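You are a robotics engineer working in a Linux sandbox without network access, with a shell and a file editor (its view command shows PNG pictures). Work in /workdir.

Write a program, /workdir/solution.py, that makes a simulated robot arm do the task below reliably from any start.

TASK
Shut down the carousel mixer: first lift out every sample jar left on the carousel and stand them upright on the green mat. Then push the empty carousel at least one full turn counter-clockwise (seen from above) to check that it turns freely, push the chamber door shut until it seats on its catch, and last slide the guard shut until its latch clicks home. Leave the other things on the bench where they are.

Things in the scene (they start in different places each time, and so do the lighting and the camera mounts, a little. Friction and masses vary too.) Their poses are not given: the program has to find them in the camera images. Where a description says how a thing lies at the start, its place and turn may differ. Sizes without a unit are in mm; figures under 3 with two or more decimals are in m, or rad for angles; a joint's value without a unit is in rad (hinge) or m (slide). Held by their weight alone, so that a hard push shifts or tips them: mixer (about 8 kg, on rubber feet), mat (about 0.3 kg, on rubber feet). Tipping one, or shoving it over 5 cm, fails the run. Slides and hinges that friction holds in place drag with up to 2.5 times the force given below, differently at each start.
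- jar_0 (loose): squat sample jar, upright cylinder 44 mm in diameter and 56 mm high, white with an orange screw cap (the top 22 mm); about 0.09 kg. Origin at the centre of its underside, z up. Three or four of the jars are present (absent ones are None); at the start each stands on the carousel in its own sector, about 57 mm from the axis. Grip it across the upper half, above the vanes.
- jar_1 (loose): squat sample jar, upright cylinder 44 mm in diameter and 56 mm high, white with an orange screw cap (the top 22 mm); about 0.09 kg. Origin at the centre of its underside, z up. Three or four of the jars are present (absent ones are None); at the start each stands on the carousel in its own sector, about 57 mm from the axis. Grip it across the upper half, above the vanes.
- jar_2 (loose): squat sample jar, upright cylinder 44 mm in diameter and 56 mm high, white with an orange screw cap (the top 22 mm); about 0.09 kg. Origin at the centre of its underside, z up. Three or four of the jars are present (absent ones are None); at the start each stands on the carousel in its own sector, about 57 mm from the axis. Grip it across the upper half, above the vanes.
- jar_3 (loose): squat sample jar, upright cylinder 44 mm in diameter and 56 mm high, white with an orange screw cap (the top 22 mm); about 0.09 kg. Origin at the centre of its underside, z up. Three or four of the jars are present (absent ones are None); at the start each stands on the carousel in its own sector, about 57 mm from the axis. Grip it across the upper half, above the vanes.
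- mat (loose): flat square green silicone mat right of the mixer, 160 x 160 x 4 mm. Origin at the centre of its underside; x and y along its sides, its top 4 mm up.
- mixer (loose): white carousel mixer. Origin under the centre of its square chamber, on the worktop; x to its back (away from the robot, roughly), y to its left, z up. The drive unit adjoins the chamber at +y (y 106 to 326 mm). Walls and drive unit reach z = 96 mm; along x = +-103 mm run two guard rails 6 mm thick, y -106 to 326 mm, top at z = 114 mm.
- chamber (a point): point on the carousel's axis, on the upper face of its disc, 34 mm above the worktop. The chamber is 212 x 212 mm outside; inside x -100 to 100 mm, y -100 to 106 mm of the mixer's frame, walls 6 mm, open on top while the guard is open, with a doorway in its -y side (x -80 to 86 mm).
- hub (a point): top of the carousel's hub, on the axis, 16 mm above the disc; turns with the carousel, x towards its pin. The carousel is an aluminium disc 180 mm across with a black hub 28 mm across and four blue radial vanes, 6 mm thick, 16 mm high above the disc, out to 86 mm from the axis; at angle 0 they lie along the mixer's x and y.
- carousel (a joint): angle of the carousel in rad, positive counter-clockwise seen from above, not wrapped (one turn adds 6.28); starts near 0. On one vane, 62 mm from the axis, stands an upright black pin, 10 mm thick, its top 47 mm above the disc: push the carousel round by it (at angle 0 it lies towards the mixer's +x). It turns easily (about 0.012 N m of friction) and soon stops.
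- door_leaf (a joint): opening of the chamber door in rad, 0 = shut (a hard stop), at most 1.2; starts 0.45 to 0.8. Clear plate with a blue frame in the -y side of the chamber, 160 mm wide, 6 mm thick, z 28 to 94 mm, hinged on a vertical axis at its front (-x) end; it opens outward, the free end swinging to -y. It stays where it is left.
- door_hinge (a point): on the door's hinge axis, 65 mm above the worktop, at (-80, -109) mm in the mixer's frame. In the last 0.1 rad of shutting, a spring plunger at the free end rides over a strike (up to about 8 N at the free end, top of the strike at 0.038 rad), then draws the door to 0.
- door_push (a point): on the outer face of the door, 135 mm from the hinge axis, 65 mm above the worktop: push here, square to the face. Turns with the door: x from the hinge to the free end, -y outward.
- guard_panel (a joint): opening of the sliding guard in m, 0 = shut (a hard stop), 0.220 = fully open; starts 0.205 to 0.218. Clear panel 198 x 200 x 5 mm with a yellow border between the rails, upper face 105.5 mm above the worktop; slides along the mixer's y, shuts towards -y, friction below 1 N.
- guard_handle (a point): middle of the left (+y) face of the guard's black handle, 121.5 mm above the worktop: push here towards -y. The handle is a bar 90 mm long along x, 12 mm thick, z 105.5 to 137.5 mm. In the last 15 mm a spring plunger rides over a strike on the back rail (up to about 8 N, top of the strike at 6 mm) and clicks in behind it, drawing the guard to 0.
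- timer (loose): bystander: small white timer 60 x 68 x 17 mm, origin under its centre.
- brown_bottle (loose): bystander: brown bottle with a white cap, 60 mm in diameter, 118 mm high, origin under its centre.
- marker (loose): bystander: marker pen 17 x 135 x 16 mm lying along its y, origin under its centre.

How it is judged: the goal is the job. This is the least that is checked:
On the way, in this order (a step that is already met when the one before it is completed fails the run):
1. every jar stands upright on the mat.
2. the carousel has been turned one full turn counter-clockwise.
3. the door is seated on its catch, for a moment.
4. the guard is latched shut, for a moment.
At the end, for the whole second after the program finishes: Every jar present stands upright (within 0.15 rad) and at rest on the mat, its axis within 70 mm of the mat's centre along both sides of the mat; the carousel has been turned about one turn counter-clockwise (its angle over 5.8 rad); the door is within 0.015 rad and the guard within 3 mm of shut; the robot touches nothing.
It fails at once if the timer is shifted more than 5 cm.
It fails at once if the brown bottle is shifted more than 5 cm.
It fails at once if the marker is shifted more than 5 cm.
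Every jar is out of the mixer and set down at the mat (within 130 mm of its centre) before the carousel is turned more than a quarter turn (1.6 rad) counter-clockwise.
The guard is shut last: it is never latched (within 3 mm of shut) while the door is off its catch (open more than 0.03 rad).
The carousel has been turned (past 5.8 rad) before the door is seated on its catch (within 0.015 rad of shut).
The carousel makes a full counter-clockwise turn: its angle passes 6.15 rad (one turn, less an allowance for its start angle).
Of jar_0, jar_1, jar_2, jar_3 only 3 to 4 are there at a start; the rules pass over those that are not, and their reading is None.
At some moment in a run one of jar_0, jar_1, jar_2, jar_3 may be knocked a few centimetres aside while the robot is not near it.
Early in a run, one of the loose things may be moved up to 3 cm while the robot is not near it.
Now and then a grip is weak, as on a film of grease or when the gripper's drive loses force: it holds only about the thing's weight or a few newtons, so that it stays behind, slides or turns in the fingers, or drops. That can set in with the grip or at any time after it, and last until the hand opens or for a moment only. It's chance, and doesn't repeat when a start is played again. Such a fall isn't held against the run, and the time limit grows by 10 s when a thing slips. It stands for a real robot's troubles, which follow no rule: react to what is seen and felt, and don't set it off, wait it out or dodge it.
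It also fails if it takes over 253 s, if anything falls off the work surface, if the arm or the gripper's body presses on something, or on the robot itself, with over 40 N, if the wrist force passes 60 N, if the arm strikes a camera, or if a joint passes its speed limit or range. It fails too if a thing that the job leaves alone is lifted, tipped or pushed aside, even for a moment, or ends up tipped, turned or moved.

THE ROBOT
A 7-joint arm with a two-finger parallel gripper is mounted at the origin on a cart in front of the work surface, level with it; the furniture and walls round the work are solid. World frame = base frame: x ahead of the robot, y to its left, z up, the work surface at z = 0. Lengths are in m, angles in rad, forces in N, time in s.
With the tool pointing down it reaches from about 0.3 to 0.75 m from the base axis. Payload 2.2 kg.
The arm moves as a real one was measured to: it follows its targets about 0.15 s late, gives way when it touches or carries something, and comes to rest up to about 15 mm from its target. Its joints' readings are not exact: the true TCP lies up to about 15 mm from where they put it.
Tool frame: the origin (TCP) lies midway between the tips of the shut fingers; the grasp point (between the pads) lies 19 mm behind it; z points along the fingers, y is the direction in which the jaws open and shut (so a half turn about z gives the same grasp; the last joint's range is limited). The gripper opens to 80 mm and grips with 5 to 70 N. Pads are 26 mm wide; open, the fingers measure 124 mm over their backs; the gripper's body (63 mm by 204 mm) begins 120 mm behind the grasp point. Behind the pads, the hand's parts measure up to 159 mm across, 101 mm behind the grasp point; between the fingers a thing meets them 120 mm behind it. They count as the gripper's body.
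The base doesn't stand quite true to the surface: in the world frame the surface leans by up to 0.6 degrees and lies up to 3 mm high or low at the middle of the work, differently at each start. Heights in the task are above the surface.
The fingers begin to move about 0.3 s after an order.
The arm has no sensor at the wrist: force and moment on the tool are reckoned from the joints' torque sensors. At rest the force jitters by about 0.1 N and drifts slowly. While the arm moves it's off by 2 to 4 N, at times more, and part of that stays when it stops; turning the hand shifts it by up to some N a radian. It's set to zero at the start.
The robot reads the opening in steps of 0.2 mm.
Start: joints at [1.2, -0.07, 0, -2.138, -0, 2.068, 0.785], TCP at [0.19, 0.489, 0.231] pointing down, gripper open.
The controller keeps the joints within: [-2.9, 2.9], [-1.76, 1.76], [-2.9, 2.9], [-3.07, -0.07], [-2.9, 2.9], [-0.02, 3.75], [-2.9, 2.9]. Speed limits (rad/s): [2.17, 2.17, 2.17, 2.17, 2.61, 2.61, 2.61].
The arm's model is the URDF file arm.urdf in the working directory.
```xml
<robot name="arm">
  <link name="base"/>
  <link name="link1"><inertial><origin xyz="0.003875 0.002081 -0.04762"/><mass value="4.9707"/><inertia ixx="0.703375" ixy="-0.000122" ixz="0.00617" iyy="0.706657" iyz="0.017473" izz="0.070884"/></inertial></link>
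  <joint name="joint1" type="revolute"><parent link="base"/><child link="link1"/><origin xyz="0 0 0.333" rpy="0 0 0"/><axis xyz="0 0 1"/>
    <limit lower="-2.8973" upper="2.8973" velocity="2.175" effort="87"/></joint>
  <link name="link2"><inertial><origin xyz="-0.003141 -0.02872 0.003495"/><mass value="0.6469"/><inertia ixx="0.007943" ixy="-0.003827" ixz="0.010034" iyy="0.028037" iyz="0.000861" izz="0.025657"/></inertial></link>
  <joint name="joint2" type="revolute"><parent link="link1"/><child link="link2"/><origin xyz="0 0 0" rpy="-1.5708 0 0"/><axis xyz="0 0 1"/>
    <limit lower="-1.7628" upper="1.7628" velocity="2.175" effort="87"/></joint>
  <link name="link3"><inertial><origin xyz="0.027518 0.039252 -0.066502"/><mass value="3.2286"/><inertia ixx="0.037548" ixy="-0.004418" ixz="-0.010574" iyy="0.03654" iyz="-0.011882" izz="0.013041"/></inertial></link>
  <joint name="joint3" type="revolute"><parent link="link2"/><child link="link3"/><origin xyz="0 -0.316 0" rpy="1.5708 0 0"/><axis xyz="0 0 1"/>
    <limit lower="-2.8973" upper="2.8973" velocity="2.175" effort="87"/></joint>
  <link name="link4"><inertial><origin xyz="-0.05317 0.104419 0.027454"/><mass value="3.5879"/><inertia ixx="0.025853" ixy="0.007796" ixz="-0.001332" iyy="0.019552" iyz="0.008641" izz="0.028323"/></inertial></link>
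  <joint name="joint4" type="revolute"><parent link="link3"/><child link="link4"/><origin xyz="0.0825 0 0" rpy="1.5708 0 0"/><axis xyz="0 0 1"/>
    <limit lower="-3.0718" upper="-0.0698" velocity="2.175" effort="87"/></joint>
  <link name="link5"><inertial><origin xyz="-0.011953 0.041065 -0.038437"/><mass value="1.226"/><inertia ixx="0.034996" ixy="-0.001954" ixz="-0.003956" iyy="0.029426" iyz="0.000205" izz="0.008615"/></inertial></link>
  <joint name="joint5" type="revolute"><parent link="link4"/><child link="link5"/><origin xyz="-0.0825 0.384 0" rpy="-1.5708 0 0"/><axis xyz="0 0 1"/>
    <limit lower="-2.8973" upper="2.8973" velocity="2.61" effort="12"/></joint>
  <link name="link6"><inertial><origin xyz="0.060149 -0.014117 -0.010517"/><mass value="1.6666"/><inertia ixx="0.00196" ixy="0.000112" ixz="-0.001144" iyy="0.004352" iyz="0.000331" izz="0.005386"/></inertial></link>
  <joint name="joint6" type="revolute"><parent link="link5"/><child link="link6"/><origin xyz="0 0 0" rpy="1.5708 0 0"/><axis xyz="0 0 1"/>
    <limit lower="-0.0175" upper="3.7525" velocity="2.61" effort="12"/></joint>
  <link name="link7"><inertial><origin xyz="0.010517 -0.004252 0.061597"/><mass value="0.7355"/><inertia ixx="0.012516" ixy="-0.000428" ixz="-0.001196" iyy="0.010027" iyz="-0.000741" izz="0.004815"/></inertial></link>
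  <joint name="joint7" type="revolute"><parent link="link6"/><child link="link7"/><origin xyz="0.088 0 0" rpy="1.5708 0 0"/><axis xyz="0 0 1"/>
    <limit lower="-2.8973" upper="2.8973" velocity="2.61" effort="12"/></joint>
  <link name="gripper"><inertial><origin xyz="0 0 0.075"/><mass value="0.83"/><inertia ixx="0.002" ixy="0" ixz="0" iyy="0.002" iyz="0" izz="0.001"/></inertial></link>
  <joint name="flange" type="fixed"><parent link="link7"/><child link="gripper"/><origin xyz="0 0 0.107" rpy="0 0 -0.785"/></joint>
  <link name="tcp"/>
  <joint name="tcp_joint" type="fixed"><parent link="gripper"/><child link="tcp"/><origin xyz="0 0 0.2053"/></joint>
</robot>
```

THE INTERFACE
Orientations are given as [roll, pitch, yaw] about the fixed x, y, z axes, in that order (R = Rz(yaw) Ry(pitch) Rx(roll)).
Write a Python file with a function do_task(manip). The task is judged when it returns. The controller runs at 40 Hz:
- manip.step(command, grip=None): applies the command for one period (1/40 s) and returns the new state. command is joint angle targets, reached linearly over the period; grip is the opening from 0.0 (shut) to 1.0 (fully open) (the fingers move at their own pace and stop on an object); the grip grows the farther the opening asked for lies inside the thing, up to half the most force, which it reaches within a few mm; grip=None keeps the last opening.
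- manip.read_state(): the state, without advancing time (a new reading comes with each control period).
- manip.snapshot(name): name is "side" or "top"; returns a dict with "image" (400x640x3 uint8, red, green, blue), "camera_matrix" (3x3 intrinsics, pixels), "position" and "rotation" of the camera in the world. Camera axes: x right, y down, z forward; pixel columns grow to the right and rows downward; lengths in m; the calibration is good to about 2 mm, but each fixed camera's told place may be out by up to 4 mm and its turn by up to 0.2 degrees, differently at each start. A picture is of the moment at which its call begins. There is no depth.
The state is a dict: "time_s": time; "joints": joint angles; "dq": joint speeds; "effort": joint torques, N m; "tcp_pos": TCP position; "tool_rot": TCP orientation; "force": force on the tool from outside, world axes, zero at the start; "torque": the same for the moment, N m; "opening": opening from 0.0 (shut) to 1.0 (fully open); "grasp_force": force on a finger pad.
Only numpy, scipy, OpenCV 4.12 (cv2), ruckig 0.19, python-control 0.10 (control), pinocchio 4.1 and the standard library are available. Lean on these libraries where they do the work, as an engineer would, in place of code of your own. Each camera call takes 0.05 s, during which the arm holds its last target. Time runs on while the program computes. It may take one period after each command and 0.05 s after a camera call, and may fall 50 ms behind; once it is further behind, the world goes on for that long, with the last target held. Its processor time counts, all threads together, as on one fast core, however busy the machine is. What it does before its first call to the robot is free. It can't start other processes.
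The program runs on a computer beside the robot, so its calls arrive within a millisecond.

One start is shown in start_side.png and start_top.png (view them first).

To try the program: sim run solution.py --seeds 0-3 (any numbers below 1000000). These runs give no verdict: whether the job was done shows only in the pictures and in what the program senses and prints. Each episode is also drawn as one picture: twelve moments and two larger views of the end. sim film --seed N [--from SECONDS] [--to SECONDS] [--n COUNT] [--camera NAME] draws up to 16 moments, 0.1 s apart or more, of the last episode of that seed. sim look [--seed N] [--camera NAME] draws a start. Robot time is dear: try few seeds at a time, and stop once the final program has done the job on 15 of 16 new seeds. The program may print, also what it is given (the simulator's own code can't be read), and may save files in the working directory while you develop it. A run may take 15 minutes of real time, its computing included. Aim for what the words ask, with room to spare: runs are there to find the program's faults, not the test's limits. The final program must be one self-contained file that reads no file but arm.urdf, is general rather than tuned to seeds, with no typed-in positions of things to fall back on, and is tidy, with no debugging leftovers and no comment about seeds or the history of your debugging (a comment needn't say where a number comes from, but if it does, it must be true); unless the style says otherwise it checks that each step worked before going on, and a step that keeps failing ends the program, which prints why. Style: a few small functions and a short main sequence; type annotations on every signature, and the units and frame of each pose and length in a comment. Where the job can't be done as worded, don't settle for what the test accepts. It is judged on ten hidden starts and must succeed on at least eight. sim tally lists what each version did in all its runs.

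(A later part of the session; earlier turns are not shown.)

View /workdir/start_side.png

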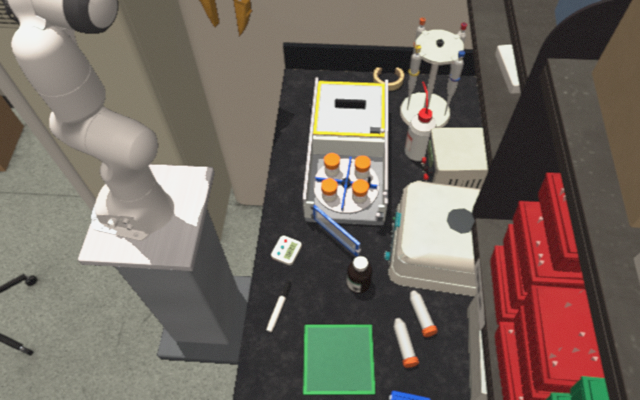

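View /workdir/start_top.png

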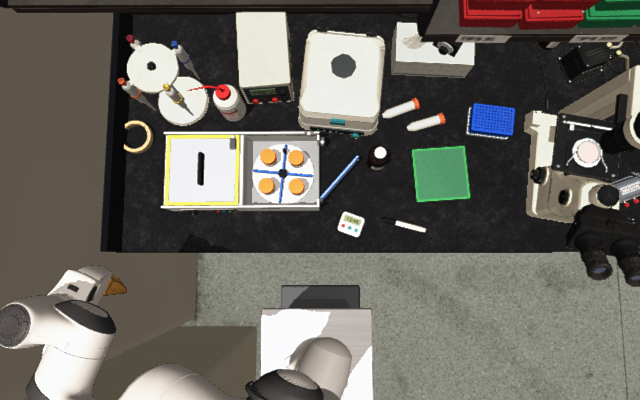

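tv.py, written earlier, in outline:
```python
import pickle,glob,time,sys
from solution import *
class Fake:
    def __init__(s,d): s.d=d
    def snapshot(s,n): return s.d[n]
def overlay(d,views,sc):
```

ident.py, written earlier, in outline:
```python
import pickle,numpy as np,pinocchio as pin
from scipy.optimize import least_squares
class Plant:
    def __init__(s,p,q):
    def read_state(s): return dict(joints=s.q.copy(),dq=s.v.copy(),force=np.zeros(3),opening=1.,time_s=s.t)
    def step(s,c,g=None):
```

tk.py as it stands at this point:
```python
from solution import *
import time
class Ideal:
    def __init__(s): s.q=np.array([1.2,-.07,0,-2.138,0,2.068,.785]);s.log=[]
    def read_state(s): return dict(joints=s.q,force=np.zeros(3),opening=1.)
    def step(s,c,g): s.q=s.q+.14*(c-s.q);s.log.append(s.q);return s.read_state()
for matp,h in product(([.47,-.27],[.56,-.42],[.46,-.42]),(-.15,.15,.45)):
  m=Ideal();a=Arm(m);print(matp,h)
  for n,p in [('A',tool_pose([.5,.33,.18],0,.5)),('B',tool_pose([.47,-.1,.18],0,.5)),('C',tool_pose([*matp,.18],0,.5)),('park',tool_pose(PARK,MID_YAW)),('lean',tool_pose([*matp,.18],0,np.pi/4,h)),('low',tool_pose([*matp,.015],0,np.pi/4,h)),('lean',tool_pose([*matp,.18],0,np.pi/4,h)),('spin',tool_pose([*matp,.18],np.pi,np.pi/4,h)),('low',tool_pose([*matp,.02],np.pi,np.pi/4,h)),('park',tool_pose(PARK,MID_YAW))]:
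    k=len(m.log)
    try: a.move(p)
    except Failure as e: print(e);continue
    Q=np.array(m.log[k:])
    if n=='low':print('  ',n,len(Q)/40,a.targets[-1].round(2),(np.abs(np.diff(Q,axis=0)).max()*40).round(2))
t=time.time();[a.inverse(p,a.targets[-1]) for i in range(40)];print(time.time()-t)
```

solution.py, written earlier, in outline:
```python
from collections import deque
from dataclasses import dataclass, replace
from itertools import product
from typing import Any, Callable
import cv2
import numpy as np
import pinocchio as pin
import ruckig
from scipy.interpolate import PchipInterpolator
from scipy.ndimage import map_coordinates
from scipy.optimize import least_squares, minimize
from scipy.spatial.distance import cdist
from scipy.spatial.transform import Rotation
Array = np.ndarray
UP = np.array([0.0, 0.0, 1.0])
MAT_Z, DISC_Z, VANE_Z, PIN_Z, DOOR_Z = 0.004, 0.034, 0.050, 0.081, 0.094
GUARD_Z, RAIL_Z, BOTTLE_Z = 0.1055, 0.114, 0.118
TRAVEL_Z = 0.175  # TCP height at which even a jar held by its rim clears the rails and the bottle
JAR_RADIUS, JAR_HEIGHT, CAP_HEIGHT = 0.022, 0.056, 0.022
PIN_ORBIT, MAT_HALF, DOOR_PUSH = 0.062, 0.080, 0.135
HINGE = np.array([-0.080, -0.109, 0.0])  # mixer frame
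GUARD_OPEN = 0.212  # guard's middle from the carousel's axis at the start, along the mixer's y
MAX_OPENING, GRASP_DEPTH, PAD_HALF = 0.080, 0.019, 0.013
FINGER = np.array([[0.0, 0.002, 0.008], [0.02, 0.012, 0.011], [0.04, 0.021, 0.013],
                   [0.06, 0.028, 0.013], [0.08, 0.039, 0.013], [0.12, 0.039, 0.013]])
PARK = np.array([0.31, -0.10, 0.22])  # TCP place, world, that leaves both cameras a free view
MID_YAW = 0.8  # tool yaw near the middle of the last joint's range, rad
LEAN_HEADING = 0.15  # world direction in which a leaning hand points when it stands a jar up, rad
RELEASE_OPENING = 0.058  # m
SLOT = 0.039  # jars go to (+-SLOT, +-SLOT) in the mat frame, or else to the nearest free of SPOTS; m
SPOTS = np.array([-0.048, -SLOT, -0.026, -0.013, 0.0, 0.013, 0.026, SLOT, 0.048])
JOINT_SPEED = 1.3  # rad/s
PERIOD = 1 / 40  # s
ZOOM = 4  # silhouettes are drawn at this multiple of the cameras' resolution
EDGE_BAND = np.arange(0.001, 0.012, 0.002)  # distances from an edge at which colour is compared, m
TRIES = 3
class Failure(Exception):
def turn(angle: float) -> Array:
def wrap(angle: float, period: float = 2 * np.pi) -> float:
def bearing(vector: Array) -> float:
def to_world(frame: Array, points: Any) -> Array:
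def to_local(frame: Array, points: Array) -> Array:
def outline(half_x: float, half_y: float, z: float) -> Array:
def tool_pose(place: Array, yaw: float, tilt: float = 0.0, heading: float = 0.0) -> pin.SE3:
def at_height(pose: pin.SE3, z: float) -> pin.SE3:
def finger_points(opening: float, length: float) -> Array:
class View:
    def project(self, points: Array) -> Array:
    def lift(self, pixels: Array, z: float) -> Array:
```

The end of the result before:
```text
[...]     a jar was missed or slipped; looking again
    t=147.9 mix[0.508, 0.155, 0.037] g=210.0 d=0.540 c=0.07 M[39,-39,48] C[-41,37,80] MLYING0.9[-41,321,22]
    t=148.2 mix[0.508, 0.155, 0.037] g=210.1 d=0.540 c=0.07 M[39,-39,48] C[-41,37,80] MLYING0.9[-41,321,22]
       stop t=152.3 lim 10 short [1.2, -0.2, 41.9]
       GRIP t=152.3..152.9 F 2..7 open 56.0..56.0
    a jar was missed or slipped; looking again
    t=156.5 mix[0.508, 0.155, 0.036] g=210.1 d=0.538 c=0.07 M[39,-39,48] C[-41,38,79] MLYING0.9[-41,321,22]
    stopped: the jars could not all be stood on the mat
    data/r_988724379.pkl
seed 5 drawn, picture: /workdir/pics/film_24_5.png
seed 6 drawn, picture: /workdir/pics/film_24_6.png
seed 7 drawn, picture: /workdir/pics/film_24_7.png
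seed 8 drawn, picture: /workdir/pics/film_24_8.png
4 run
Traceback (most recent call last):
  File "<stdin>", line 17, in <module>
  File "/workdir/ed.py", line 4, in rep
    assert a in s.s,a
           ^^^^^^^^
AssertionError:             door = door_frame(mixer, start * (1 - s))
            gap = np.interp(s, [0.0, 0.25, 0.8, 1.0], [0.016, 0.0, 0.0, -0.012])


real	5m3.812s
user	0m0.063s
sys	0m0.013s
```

```bash
cd /workdir; cat > sv.py <<'E'
from tv import *
rows=[]
for a in sys.argv[1:]:
    f,t0=a.split(':');L=pickle.load(open(f'data/r_{f}.pkl','rb'));t,d,ch=min(L['surveys'],key=lambda s:abs(s[0]-float(t0)))
    im=np.hstack([cv2.resize(d['top']['image'][100:270,220:560,::-1],None,fx=2.3,fy=2.3,interpolation=cv2.INTER_CUBIC),cv2.resize(d['side']['image'][100:400,260:430,::-1],(221,391),interpolation=cv2.INTER_CUBIC)])
    cv2.putText(im,a,(5,20),0,.6,(0,255,255),2);rows.append(im)
if len(rows)%2: rows.append(rows[0]*0)
cv2.imwrite('a.png',np.vstack([np.hstack(rows[i:i+2]) for i in range(0,len(rows),2)]))
E
python sv.py 950156791:46 950156791:67 911358411:26 917560212:115 988724379:25 988724379:41 988724379:62 988724379:73 988724379:92 988724379:131; sim film --seed 8 --from 20 --to 22 --n 12 --camera side;  sim film --seed 7 --from 119 --to 123 --n 8 --camera side
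```

View /workdir/a.png

```text
picture: /workdir/pics/part_2_8.png
picture: /workdir/pics/part_3_7.png
```

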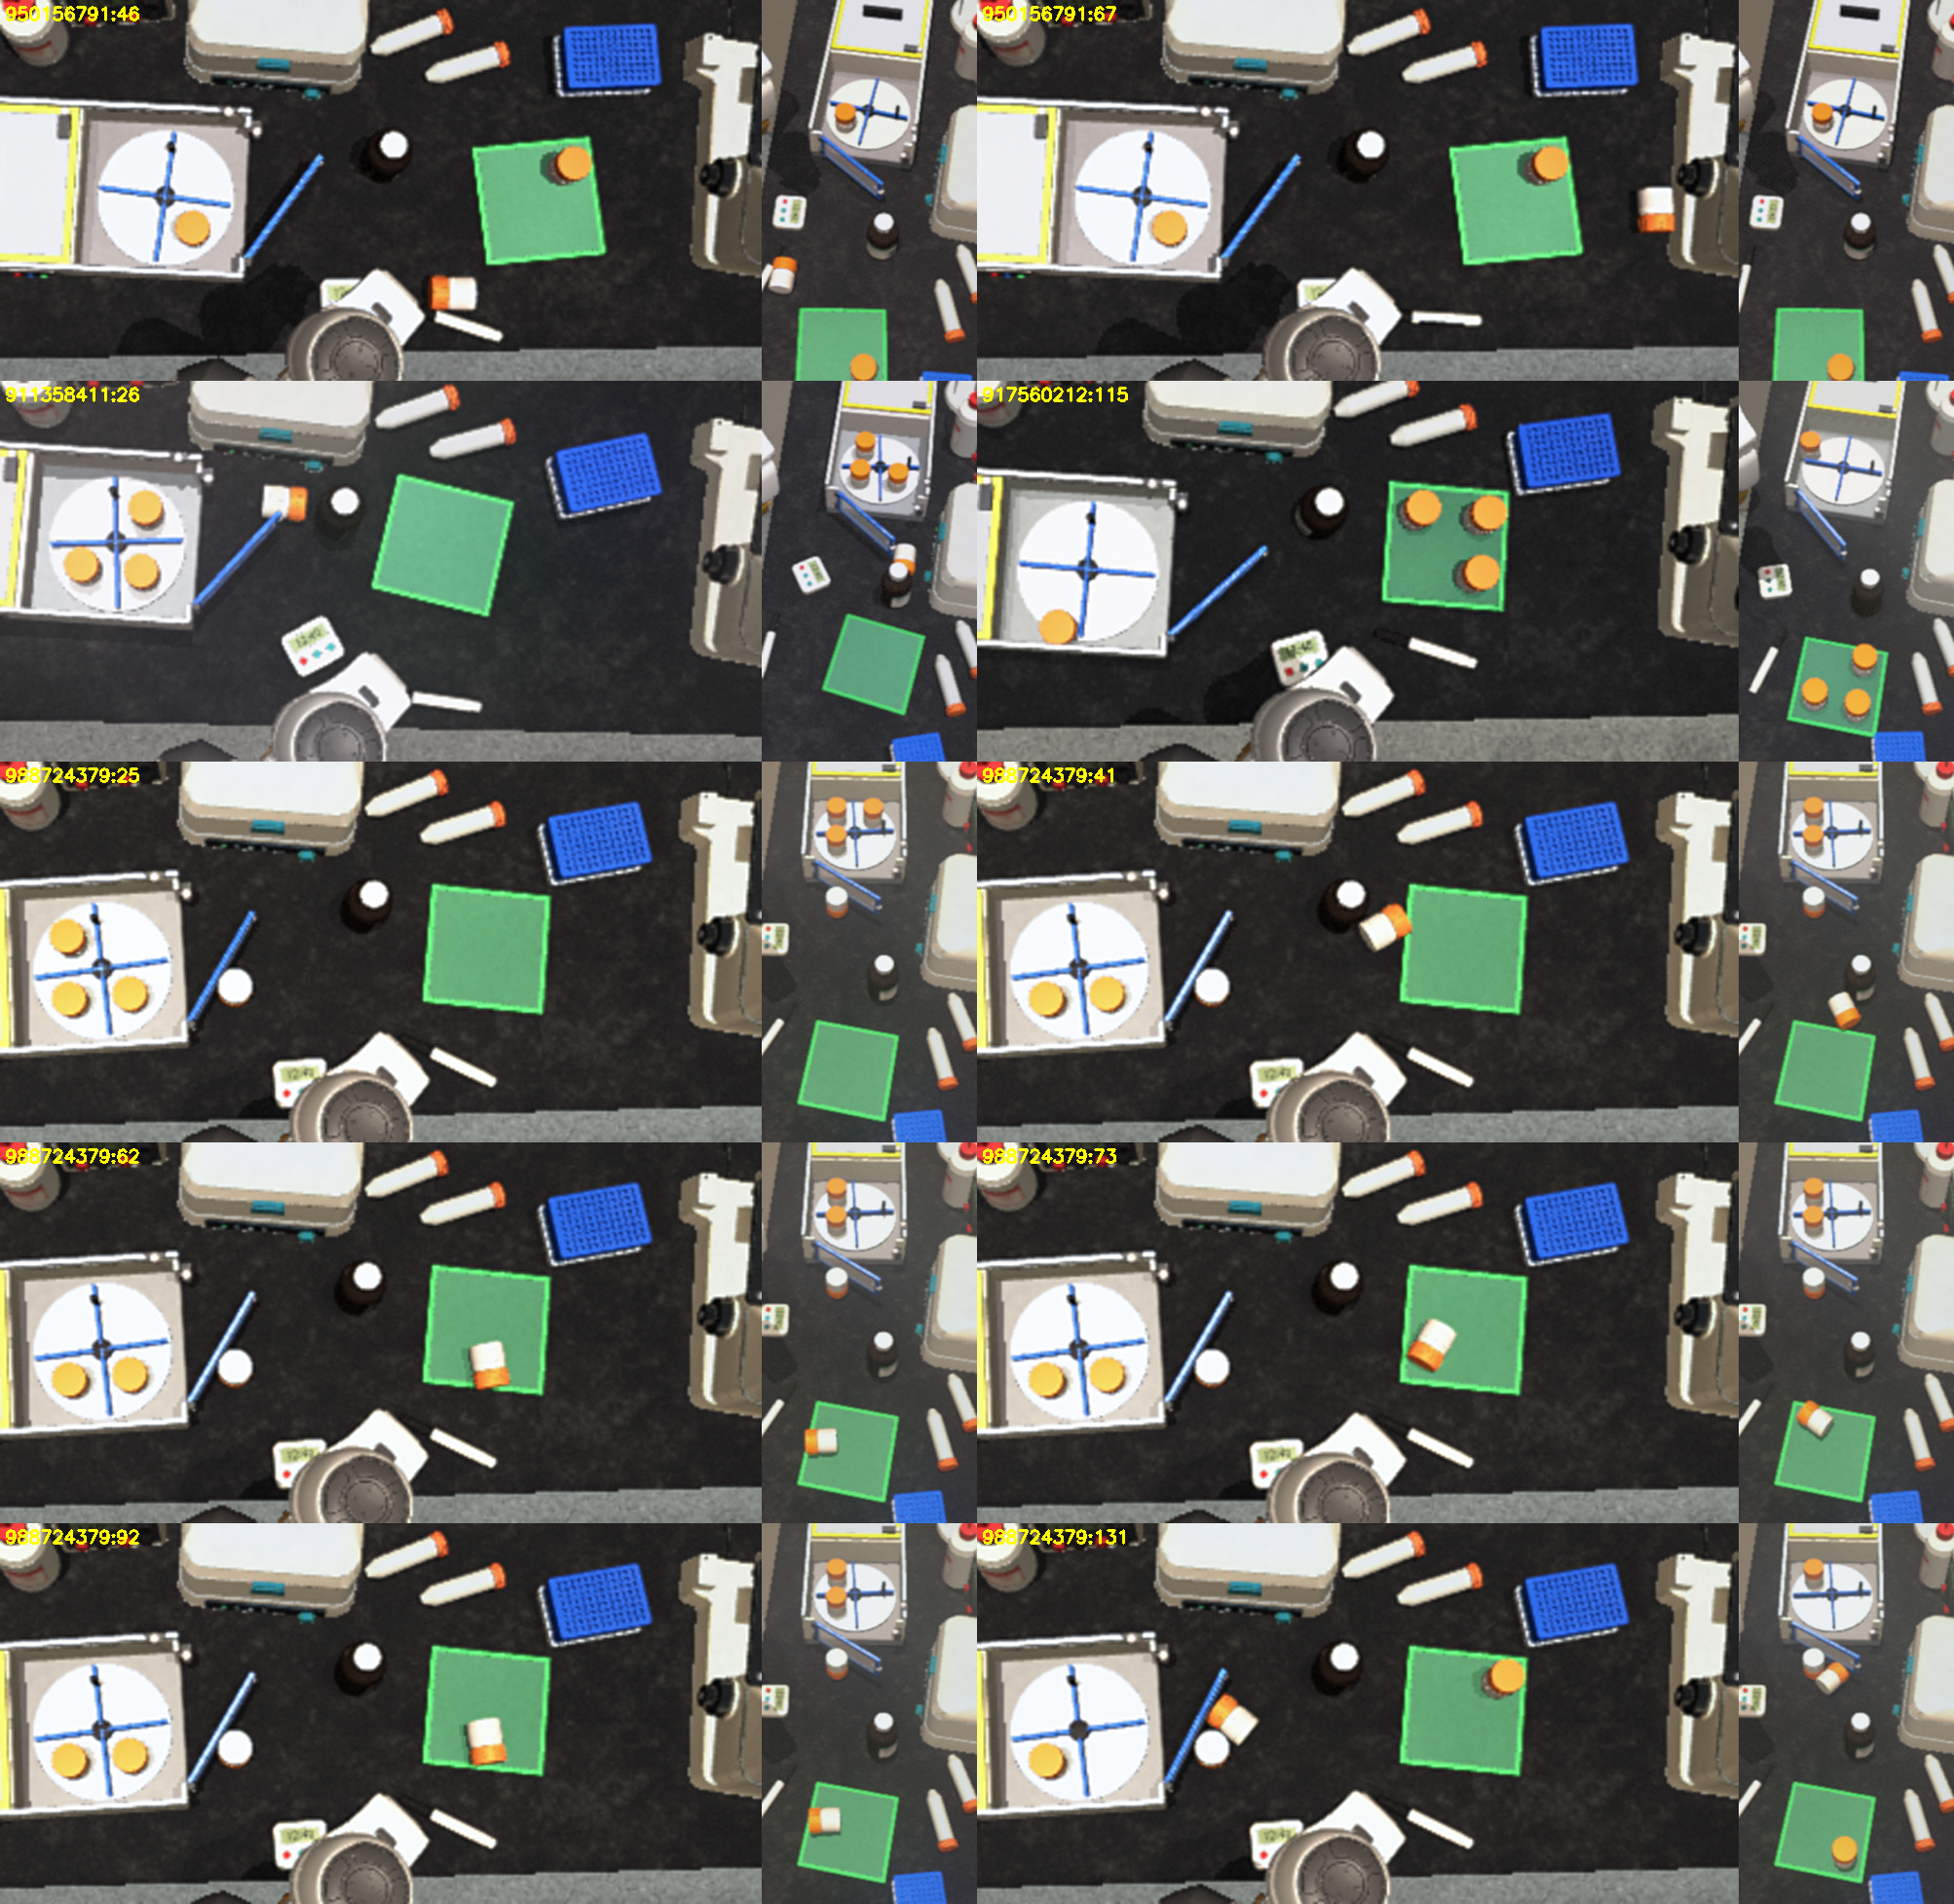

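View /workdir/pics/part_3_7.png

```bash
cd /workdir; python - <<'E'
import pickle,numpy as np
from solution import *
L=pickle.load(open('/workdir/data/r_917560212.pkl','rb'))
for s in L['steps'][::3]:
    if 119.3<s[0]['time_s']<123: print(round(s[0]['time_s'],1),(to_local(np.array([.512,.127,-.072]),s[2])*1e3).round(),s[0]['tool_rot'].round(2),round(s[0]['opening']*80,1),round(s[0]['grasp_force'],1),s[0]['force'].round())
L=pickle.load(open('/workdir/data/r_950156791.pkl','rb'))
print([(round(s[0]['time_s'],2),round(s[0]['grasp_force'])) for s in L['steps'] if 17<s[0]['time_s']<27 and s[0]['grasp_force']<30])
E
cat > tk.py <<'E'
from solution import *
from ident import Plant
P=np.load('plant.npy')
for matp,h,tilt in product(([.45,-.25],[.53,-.45],[.45,-.45],[.55,-.25]),(.15,.4),(1.22,)):
  m=Plant(P,[0,-.2,0,-2.4,0,2.2,.78]);a=Arm(m);print(matp,h)
  for n,p in [('up',tool_pose([.5,.1,.18],1)),('lean',tool_pose([*matp,.18],0,tilt,h)),('low',tool_pose([*matp,.035],0,tilt,h)),('lean',tool_pose([*matp,.18],np.pi,tilt,h)),('low',tool_pose([*matp,.035],np.pi,tilt,h)),('up',tool_pose([*matp,.18],np.pi,tilt,h)),('park',tool_pose(PARK,MID_YAW))]:
    k=m.t
    try: a.move(p)
    except Failure as e: print(e);continue
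    pin.forwardKinematics(a.model,a.data,m.q)
    print('  ',n,round(m.t-k,1),a.targets[-1].round(2),[a.data.oMi[i].translation.round(2).tolist() for i in (4,5,7)] if n=='low' else '')
E
python tk.py
```

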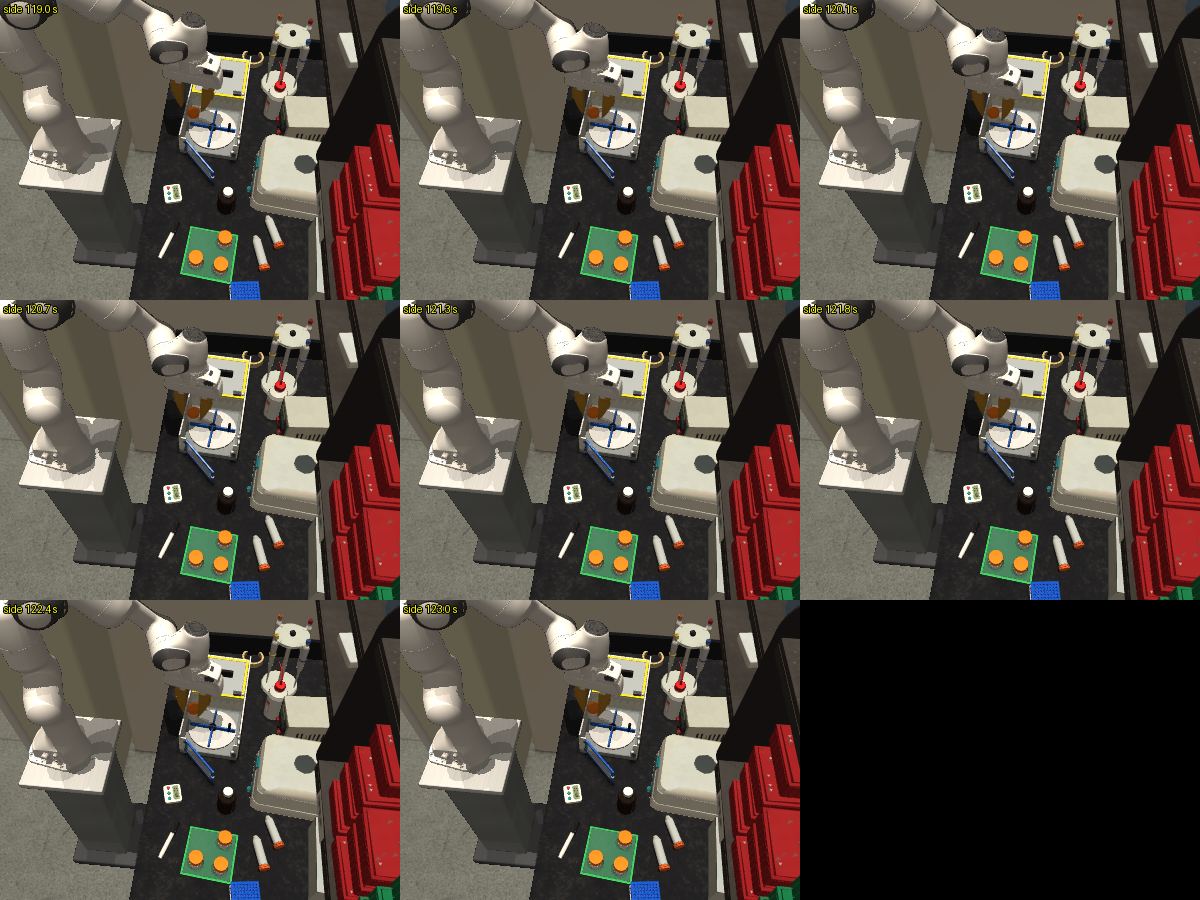

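```text
119.3 [-79.  26.  89.] [ 3.13 -0.    1.43] 72.1 0.0 [-0.  0.  1.]
119.4 [-78.  27.  84.] [ 3.13 -0.    1.43] 72.1 0.0 [ 1.  0. -0.]
119.5 [-78.  27.  80.] [ 3.13 -0.    1.43] 72.1 0.0 [ 0. -1.  1.]
119.5 [-77.  27.  77.] [ 3.13 -0.    1.43] 72.1 0.0 [ 1. -1.  2.]
119.6 [-77.  27.  74.] [ 3.13 -0.    1.43] 72.1 0.0 [ 2. -0.  3.]
119.7 [-77.  27.  70.] [ 3.13 -0.    1.43] 72.1 0.0 [-0.  2.  2.]
119.8 [-78.  27.  66.] [ 3.13 -0.    1.43] 72.1 0.0 [-0.  1.  0.]
119.8 [-78.  27.  62.] [ 3.13 -0.    1.43] 72.1 0.0 [-1.  1.  0.]
119.9 [-78.  27.  60.] [ 3.13 -0.    1.43] 72.1 0.0 [-0.  2.  0.]
120.0 [-78.  27.  59.] [ 3.13 -0.    1.43] 72.1 0.0 [ 0.  2. -0.]
120.1 [-78.  27.  59.] [ 3.13 -0.01  1.43] 72.1 0.0 [ 1.  2. -0.]
120.1 [-78.  27.  58.] [ 3.13 -0.01  1.43] 72.1 0.0 [ 1.  1. -1.]
120.2 [-78.  27.  58.] [ 3.13 -0.01  1.43] 72.1 0.0 [ 0.  2. -1.]
120.3 [-78.  27.  58.] [ 3.13 -0.01  1.43] 72.1 0.0 [ 0.  1. -1.]
120.4 [-78.  27.  58.] [ 3.13 -0.01  1.43] 72.1 0.0 [ 0.  2. -1.]
120.4 [-78.  27.  58.] [ 3.13 -0.    1.43] 72.1 0.0 [-0.  2. -0.]
120.5 [-78.  27.  58.] [ 3.13 -0.    1.43] 72.1 0.0 [-0.  2. -1.]
120.6 [-78.  27.  58.] [ 3.13 -0.    1.43] 69.8 0.0 [-0.  2. -1.]
120.7 [-78.  27.  58.] [ 3.13 -0.    1.43] 63.6 0.0 [ 0.  2. -1.]
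120.7 [-78.  27.  58.] [ 3.13 -0.    1.43] 56.4 0.0 [ 0.  1. -1.]
120.8 [-80.  27.  57.] [ 3.13 -0.    1.43] 49.0 16.3 [-9.  1. 14.]
120.9 [-80.  27.  58.] [ 3.13 -0.    1.44] 48.4 35.0 [-6.  0.  3.]
121.0 [-80.  27.  58.] [ 3.13 -0.    1.44] 48.4 34.9 [-6.  1.  4.]
121.0 [-80.  27.  58.] [ 3.13 -0.    1.44] 48.4 34.9 [-6.  1.  4.]
121.1 [-80.  27.  58.] [ 3.13 -0.    1.44] 48.4 34.9 [-6.  1.  4.]
121.2 [-80.  27.  58.] [ 3.13 -0.    1.44] 48.4 34.9 [-7.  2.  4.]
121.3 [-80.  27.  58.] [ 3.13 -0.    1.44] 48.4 34.9 [-7.  2.  3.]
121.3 [-80.  27.  58.] [ 3.13 -0.    1.44] 48.4 34.9 [-8.  3.  3.]
121.4 [-80.  27.  58.] [ 3.13 -0.    1.44] 48.4 34.9 [-9.  3.  4.]
121.5 [-80.  27.  58.] [ 3.13 -0.    1.44] 48.4 34.9 [-10.   3.   5.]
121.6 [-80.  27.  58.] [ 3.13 -0.    1.44] 48.4 34.9 [-11.   4.   6.]
121.6 [-80.  27.  58.] [ 3.13 -0.    1.43] 48.4 34.9 [-12.   4.   6.]
121.7 [-80.  27.  58.] [ 3.13 -0.    1.43] 48.4 34.9 [-13.   4.   6.]
121.8 [-80.  27.  58.] [ 3.13 -0.    1.43] 48.4 34.9 [-14.   4.   5.]
121.9 [-80.  27.  58.] [ 3.13 -0.    1.43] 48.4 34.9 [-15.   4.   3.]
121.9 [-79.  27.  58.] [ 3.13 -0.    1.43] 48.4 34.9 [-14.   5.  -3.]
122.0 [-79.  27.  58.] [ 3.13 -0.    1.43] 48.6 34.8 [-12.   6. -13.]
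122.1 [-79.  27.  59.] [ 3.13 -0.    1.43] 48.6 34.8 [-10.   7. -24.]
122.2 [-79.  27.  60.] [ 3.14 -0.    1.43] 48.6 35.1 [ -9.   6. -33.]
[(18.18, 17), (18.21, 13), (18.23, 12), (18.26, 12), (18.28, 12), (18.31, 12), (18.33, 12), (18.36, 12), (18.38, 12), (18.41, 12), (18.43, 12), (18.46, 12), (18.48, 12), (18.51, 12), (18.53, 12), (18.56, 12), (18.58, 12), (18.61, 12), (18.63, 12), (18.66, 12), (18.68, 12), (18.71, 12), (18.73, 12), (18.76, 12), (18.78, 12), (18.81, 12), (18.83, 12), (18.86, 12), (18.88, 12), (18.91, 12), (18.93, 12), (18.96, 12), (18.98, 12), (19.01, 12), (19.03, 12), (19.06, 12), (19.08, 12), (19.11, 12), (19.13, 12), (19.16, 12), (19.18, 12), (19.21, 12), (19.23, 12), (19.26, 12), (19.28, 12), (19.31, 12), (19.33, 12), (19.36, 12), (19.38, 12), (19.51, 12), (19.53, 12), (19.56, 12), (19.58, 12), (19.61, 12), (19.63, 12), (19.66, 12), (19.68, 12), (19.71, 12), (19.73, 12), (19.76, 12), (19.78, 12), (19.81, 12), (19.83, 12), (19.86, 12), (19.88, 12), (19.91, 12), (19.93, 12), (19.96, 12), (19.98, 12), (20.01, 12), (20.03, 12), (20.06, 12), (20.08, 12), (20.11, 12), (20.13, 12), (20.16, 12), (20.18, 12), (20.21, 12), (20.23, 12), (20.26, 12), (20.28, 12), (20.31, 12), (20.33, 12), (20.36, 12), (20.38, 12), (20.41, 12), (20.43, 12), (20.46, 12), (20.48, 12), (20.51, 12), (20.53, 12), (20.56, 12), (20.58, 12), (20.61, 12), (20.63, 12), (20.66, 12), (20.68, 12), (20.71, 12), (20.73, 12), (20.76, 12), (20.78, 12), (20.81, 12), (20.83, 12), (20.86, 12), (20.88, 12), (20.91, 12), (20.93, 12), (20.96, 12), (20.98, 12), (21.01, 12), (21.03, 12), (21.06, 12), (21.08, 12), (21.11, 12), (21.13, 12), (21.16, 12), (21.18, 12), (21.21, 12), (21.23, 12), (21.26, 12), (21.28, 12), (21.31, 12), (21.33, 12), (21.36, 12), (21.38, 12), (21.41, 12), (21.43, 12), (21.46, 12), (21.48, 12), (21.51, 12), (21.53, 12), (21.56, 12), (21.58, 12), (21.61, 12), (21.63, 12), (21.66, 12), (21.68, 12), (21.71, 12), (21.73, 12), (21.76, 12), (21.78, 12), (21.81, 12), (21.83, 12), (21.86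, 12), (21.88, 12), (21.91, 12), (21.93, 12), (21.96, 12), (21.98, 12), (22.01, 12), (22.03, 12), (22.06, 12), (22.08, 12), (22.11, 12), (22.13, 12), (22.16, 12), (22.18, 12), (22.21, 12), (22.23, 12), (22.26, 12), (22.28, 12), (22.31, 12), (22.33, 12), (22.36, 12), (22.38, 12), (22.41, 12), (22.43, 12), (22.46, 12), (22.48, 12), (22.51, 12), (22.53, 12), (22.56, 12), (22.58, 12), (22.61, 12), (22.63, 12), (22.66, 12), (22.68, 12), (22.71, 12), (22.73, 12), (22.76, 12), (22.78, 12), (22.81, 12), (22.83, 12), (22.86, 12), (22.88, 12), (22.91, 12), (22.93, 12), (22.96, 12), (22.98, 12), (23.01, 12), (23.03, 12), (23.06, 12), (23.08, 12), (23.11, 12), (23.13, 12), (23.16, 12), (23.18, 12), (23.21, 12), (23.23, 12), (23.26, 12), (23.28, 12), (23.31, 12), (23.33, 12), (23.36, 12), (23.38, 12), (23.41, 12), (23.43, 12), (23.46, 12), (23.48, 12), (23.51, 12), (23.53, 12), (23.56, 12), (23.58, 12), (23.61, 12), (23.63, 12), (23.66, 12), (23.68, 12), (23.71, 12), (23.73, 12), (23.76, 12), (23.78, 12), (23.81, 12), (23.83, 12), (23.86, 12), (23.88, 12), (23.91, 12), (23.93, 12), (23.96, 12), (23.98, 12), (24.01, 12), (24.03, 12), (24.06, 12), (24.08, 12), (24.11, 12), (24.13, 12), (24.16, 12), (24.18, 12), (24.21, 12), (24.23, 12), (24.26, 12), (24.28, 12), (24.31, 12), (24.33, 12), (24.36, 12), (24.38, 12), (24.41, 12), (24.43, 12)]
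[0.45, -0.25] 0.15
   up 1.5 [ 0.18 -0.06  0.02 -2.26  0.    2.2  -0.02] 
   lean 3.7 [ 0.54 -1.25 -1.56 -2.86  0.63  3.24 -1.28] 
   low 1.8 [ 0.69 -1.54 -1.89 -2.6   1.18  3.3  -2.22] [[-0.19, -0.26, 0.32], [0.19, -0.28, 0.22], [0.16, -0.29, 0.14]]
   lean 3.8 [ 0.55 -0.96 -1.45 -2.72  1.49  2.97  1.21] 
   low 1.6 [ 0.72 -1.5  -1.88 -2.55  1.42  3.26  0.71] [[-0.19, -0.27, 0.33], [0.19, -0.3, 0.23], [0.16, -0.29, 0.14]]
   up 1.4 [ 0.56 -1.08 -1.46 -2.73  1.4   3.08  1.25] 
   park 3.9 [-0.79 -0.78  0.44 -2.72  0.33  1.97 -0.62] 
[0.45, -0.25] 0.4
   up 1.5 [ 0.18 -0.06  0.02 -2.26  0.    2.2  -0.02] 
   lean 3.5 [-0.5   0.05 -0.54 -2.57  1.51  1.92 -1.79] 
   low 2.1 [-1.01  0.47 -0.02 -2.43  1.62  1.93 -2.11] [[0.11, -0.19, 0.58], [0.2, -0.33, 0.22], [0.18, -0.37, 0.14]]
   lean 3.6 [-1.03  0.04 -0.   -2.57  1.5   1.94  1.36] 
   low 1.4 [-1.04  0.47  0.   -2.43  1.62  1.94  1.04] [[0.11, -0.19, 0.58], [0.2, -0.33, 0.22], [0.18, -0.37, 0.14]]
   up 1.4 [-1.03  0.04 -0.   -2.57  1.5   1.94  1.36] 
   park 2.8 [-0.89 -0.82  0.52 -2.72  0.4   1.94 -0.68] 
[0.53, -0.45] 0.15
   up 1.5 [ 0.18 -0.06  0.02 -2.26  0.    2.2  -0.02] 
   lean 4.5 [-0.79  0.4  -0.27 -2.08  1.69  2.   -1.62] 
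   low 1.6 [-1.04  0.71 -0.01 -1.95  1.74  2.05 -1.85] [[0.14, -0.23, 0.52], [0.26, -0.45, 0.22], [0.24, -0.49, 0.14]]
   lean 3.5 [-1.02  0.38 -0.02 -2.08  1.64  2.07  1.52] 
   low 1.4 [-1.05  0.71  0.   -1.95  1.74  2.05  1.29] [[0.13, -0.23, 0.52], [0.26, -0.45, 0.22], [0.24, -0.5, 0.14]]
   up 1.4 [-1.04  0.38 -0.   -2.08  1.63  2.08  1.52] 
   park 3.3 [-0.82 -0.79  0.46 -2.72  0.35  1.96 -0.63] 
[0.53, -0.45] 0.4
   up 1.5 [ 0.18 -0.06  0.02 -2.26  0.    2.2  -0.02] 
   lean 3.5 [-0.95  0.54 -0.18 -1.83  1.44  1.8  -1.55] 
   low 1.4 [-1.09  0.84 -0.   -1.72  1.44  1.9  -1.73] [[0.13, -0.26, 0.48], [0.26, -0.51, 0.21], [0.26, -0.57, 0.14]]
   lean 3.5 [-1.12  0.54  0.03 -1.84  1.36  1.88  1.6 ] 
   low 1.4 [-1.1   0.84  0.01 -1.72  1.43  1.91  1.41] [[0.13, -0.26, 0.48], [0.26, -0.51, 0.21], [0.26, -0.57, 0.14]]
   up 1.4 [-1.09  0.54 -0.   -1.84  1.37  1.87  1.6 ] 
   park 3.5 [-0.81 -0.79  0.45 -2.72  0.34  1.97 -0.63] 
[0.45, -0.45] 0.15
   up 1.5 [ 0.18 -0.06  0.02 -2.26  0.    2.2  -0.02] 
   lean 4.0 [-0.74  0.34 -0.48 -2.2   1.62  1.86 -1.67] 
   low 2.0 [-1.17  0.65 -0.02 -2.08  1.64  1.97 -1.91] [[0.1, -0.24, 0.53], [0.18, -0.45, 0.22], [0.16, -0.49, 0.14]]
   lean 3.5 [-1.18  0.3  -0.01 -2.2   1.54  1.99  1.47] 
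   low 1.4 [-1.19  0.65  0.   -2.08  1.63  1.99  1.23] [[0.09, -0.24, 0.53], [0.18, -0.45, 0.22], [0.16, -0.5, 0.14]]
   up 1.4 [-1.19  0.3  -0.   -2.2   1.54  1.99  1.47] 
   park 3.3 [-0.88 -0.81  0.52 -2.72  0.4   1.95 -0.68] 
[0.45, -0.45] 0.4
   up 1.5 [ 0.18 -0.06  0.02 -2.26  0.    2.2  -0.02] 
   lean 3.4 [-1.01  0.47 -0.26 -1.95  1.37  1.71 -1.63] 
   low 1.5 [-1.22  0.77 -0.01 -1.84  1.35  1.84 -1.81] [[0.1, -0.26, 0.5], [0.19, -0.51, 0.21], [0.18, -0.57, 0.14]]
   lean 3.5 [-1.27  0.46  0.04 -1.96  1.28  1.8   1.54] 
   low 1.4 [-1.23  0.77  0.01 -1.84  1.34  1.85  1.34] [[0.1, -0.26, 0.5], [0.19, -0.51, 0.21], [0.18, -0.57, 0.14]]
   up 1.4 [-1.23  0.46 -0.   -1.96  1.29  1.79  1.53] 
   park 3.4 [-0.87 -0.81  0.51 -2.72  0.39  1.95 -0.67] 
[0.55, -0.25] 0.15
   up 1.5 [ 0.18 -0.06  0.02 -2.26  0.    2.2  -0.02] 
   lean 5.2 [ 0.95 -1.42 -1.56 -2.61  0.83  3.48 -1.47] 
the place [ 0.55  -0.25   0.035] is out of the arm's reach
the place [ 0.55 -0.25  0.18] is out of the arm's reach
the place [ 0.55  -0.25   0.035] is out of the arm's reach
the place [ 0.55 -0.25  0.18] is out of the arm's reach
   park 4.6 [-0.47 -0.72  0.14 -2.73  0.1   2.02 -0.42] 
[0.55, -0.25] 0.4
   up 1.5 [ 0.18 -0.06  0.02 -2.26  0.    2.2  -0.02] 
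   lean 3.8 [-0.56  0.18 -0.28 -2.38  1.68  2.01 -1.73] 
   low 1.5 [-0.82  0.56 -0.01 -2.25  1.78  2.   -2.01] [[0.16, -0.17, 0.56], [0.3, -0.33, 0.22], [0.28, -0.36, 0.14]]
   lean 3.5 [-0.81  0.18 -0.02 -2.38  1.66  2.05  1.41] 
   low 1.4 [-0.84  0.56  0.   -2.25  1.77  2.01  1.13] [[0.16, -0.18, 0.56], [0.3, -0.33, 0.22], [0.28, -0.37, 0.14]]
   up 1.4 [-0.83  0.18 -0.   -2.38  1.66  2.05  1.41] 
   park 2.9 [-0.8  -0.78  0.45 -2.72  0.34  1.97 -0.62]
```

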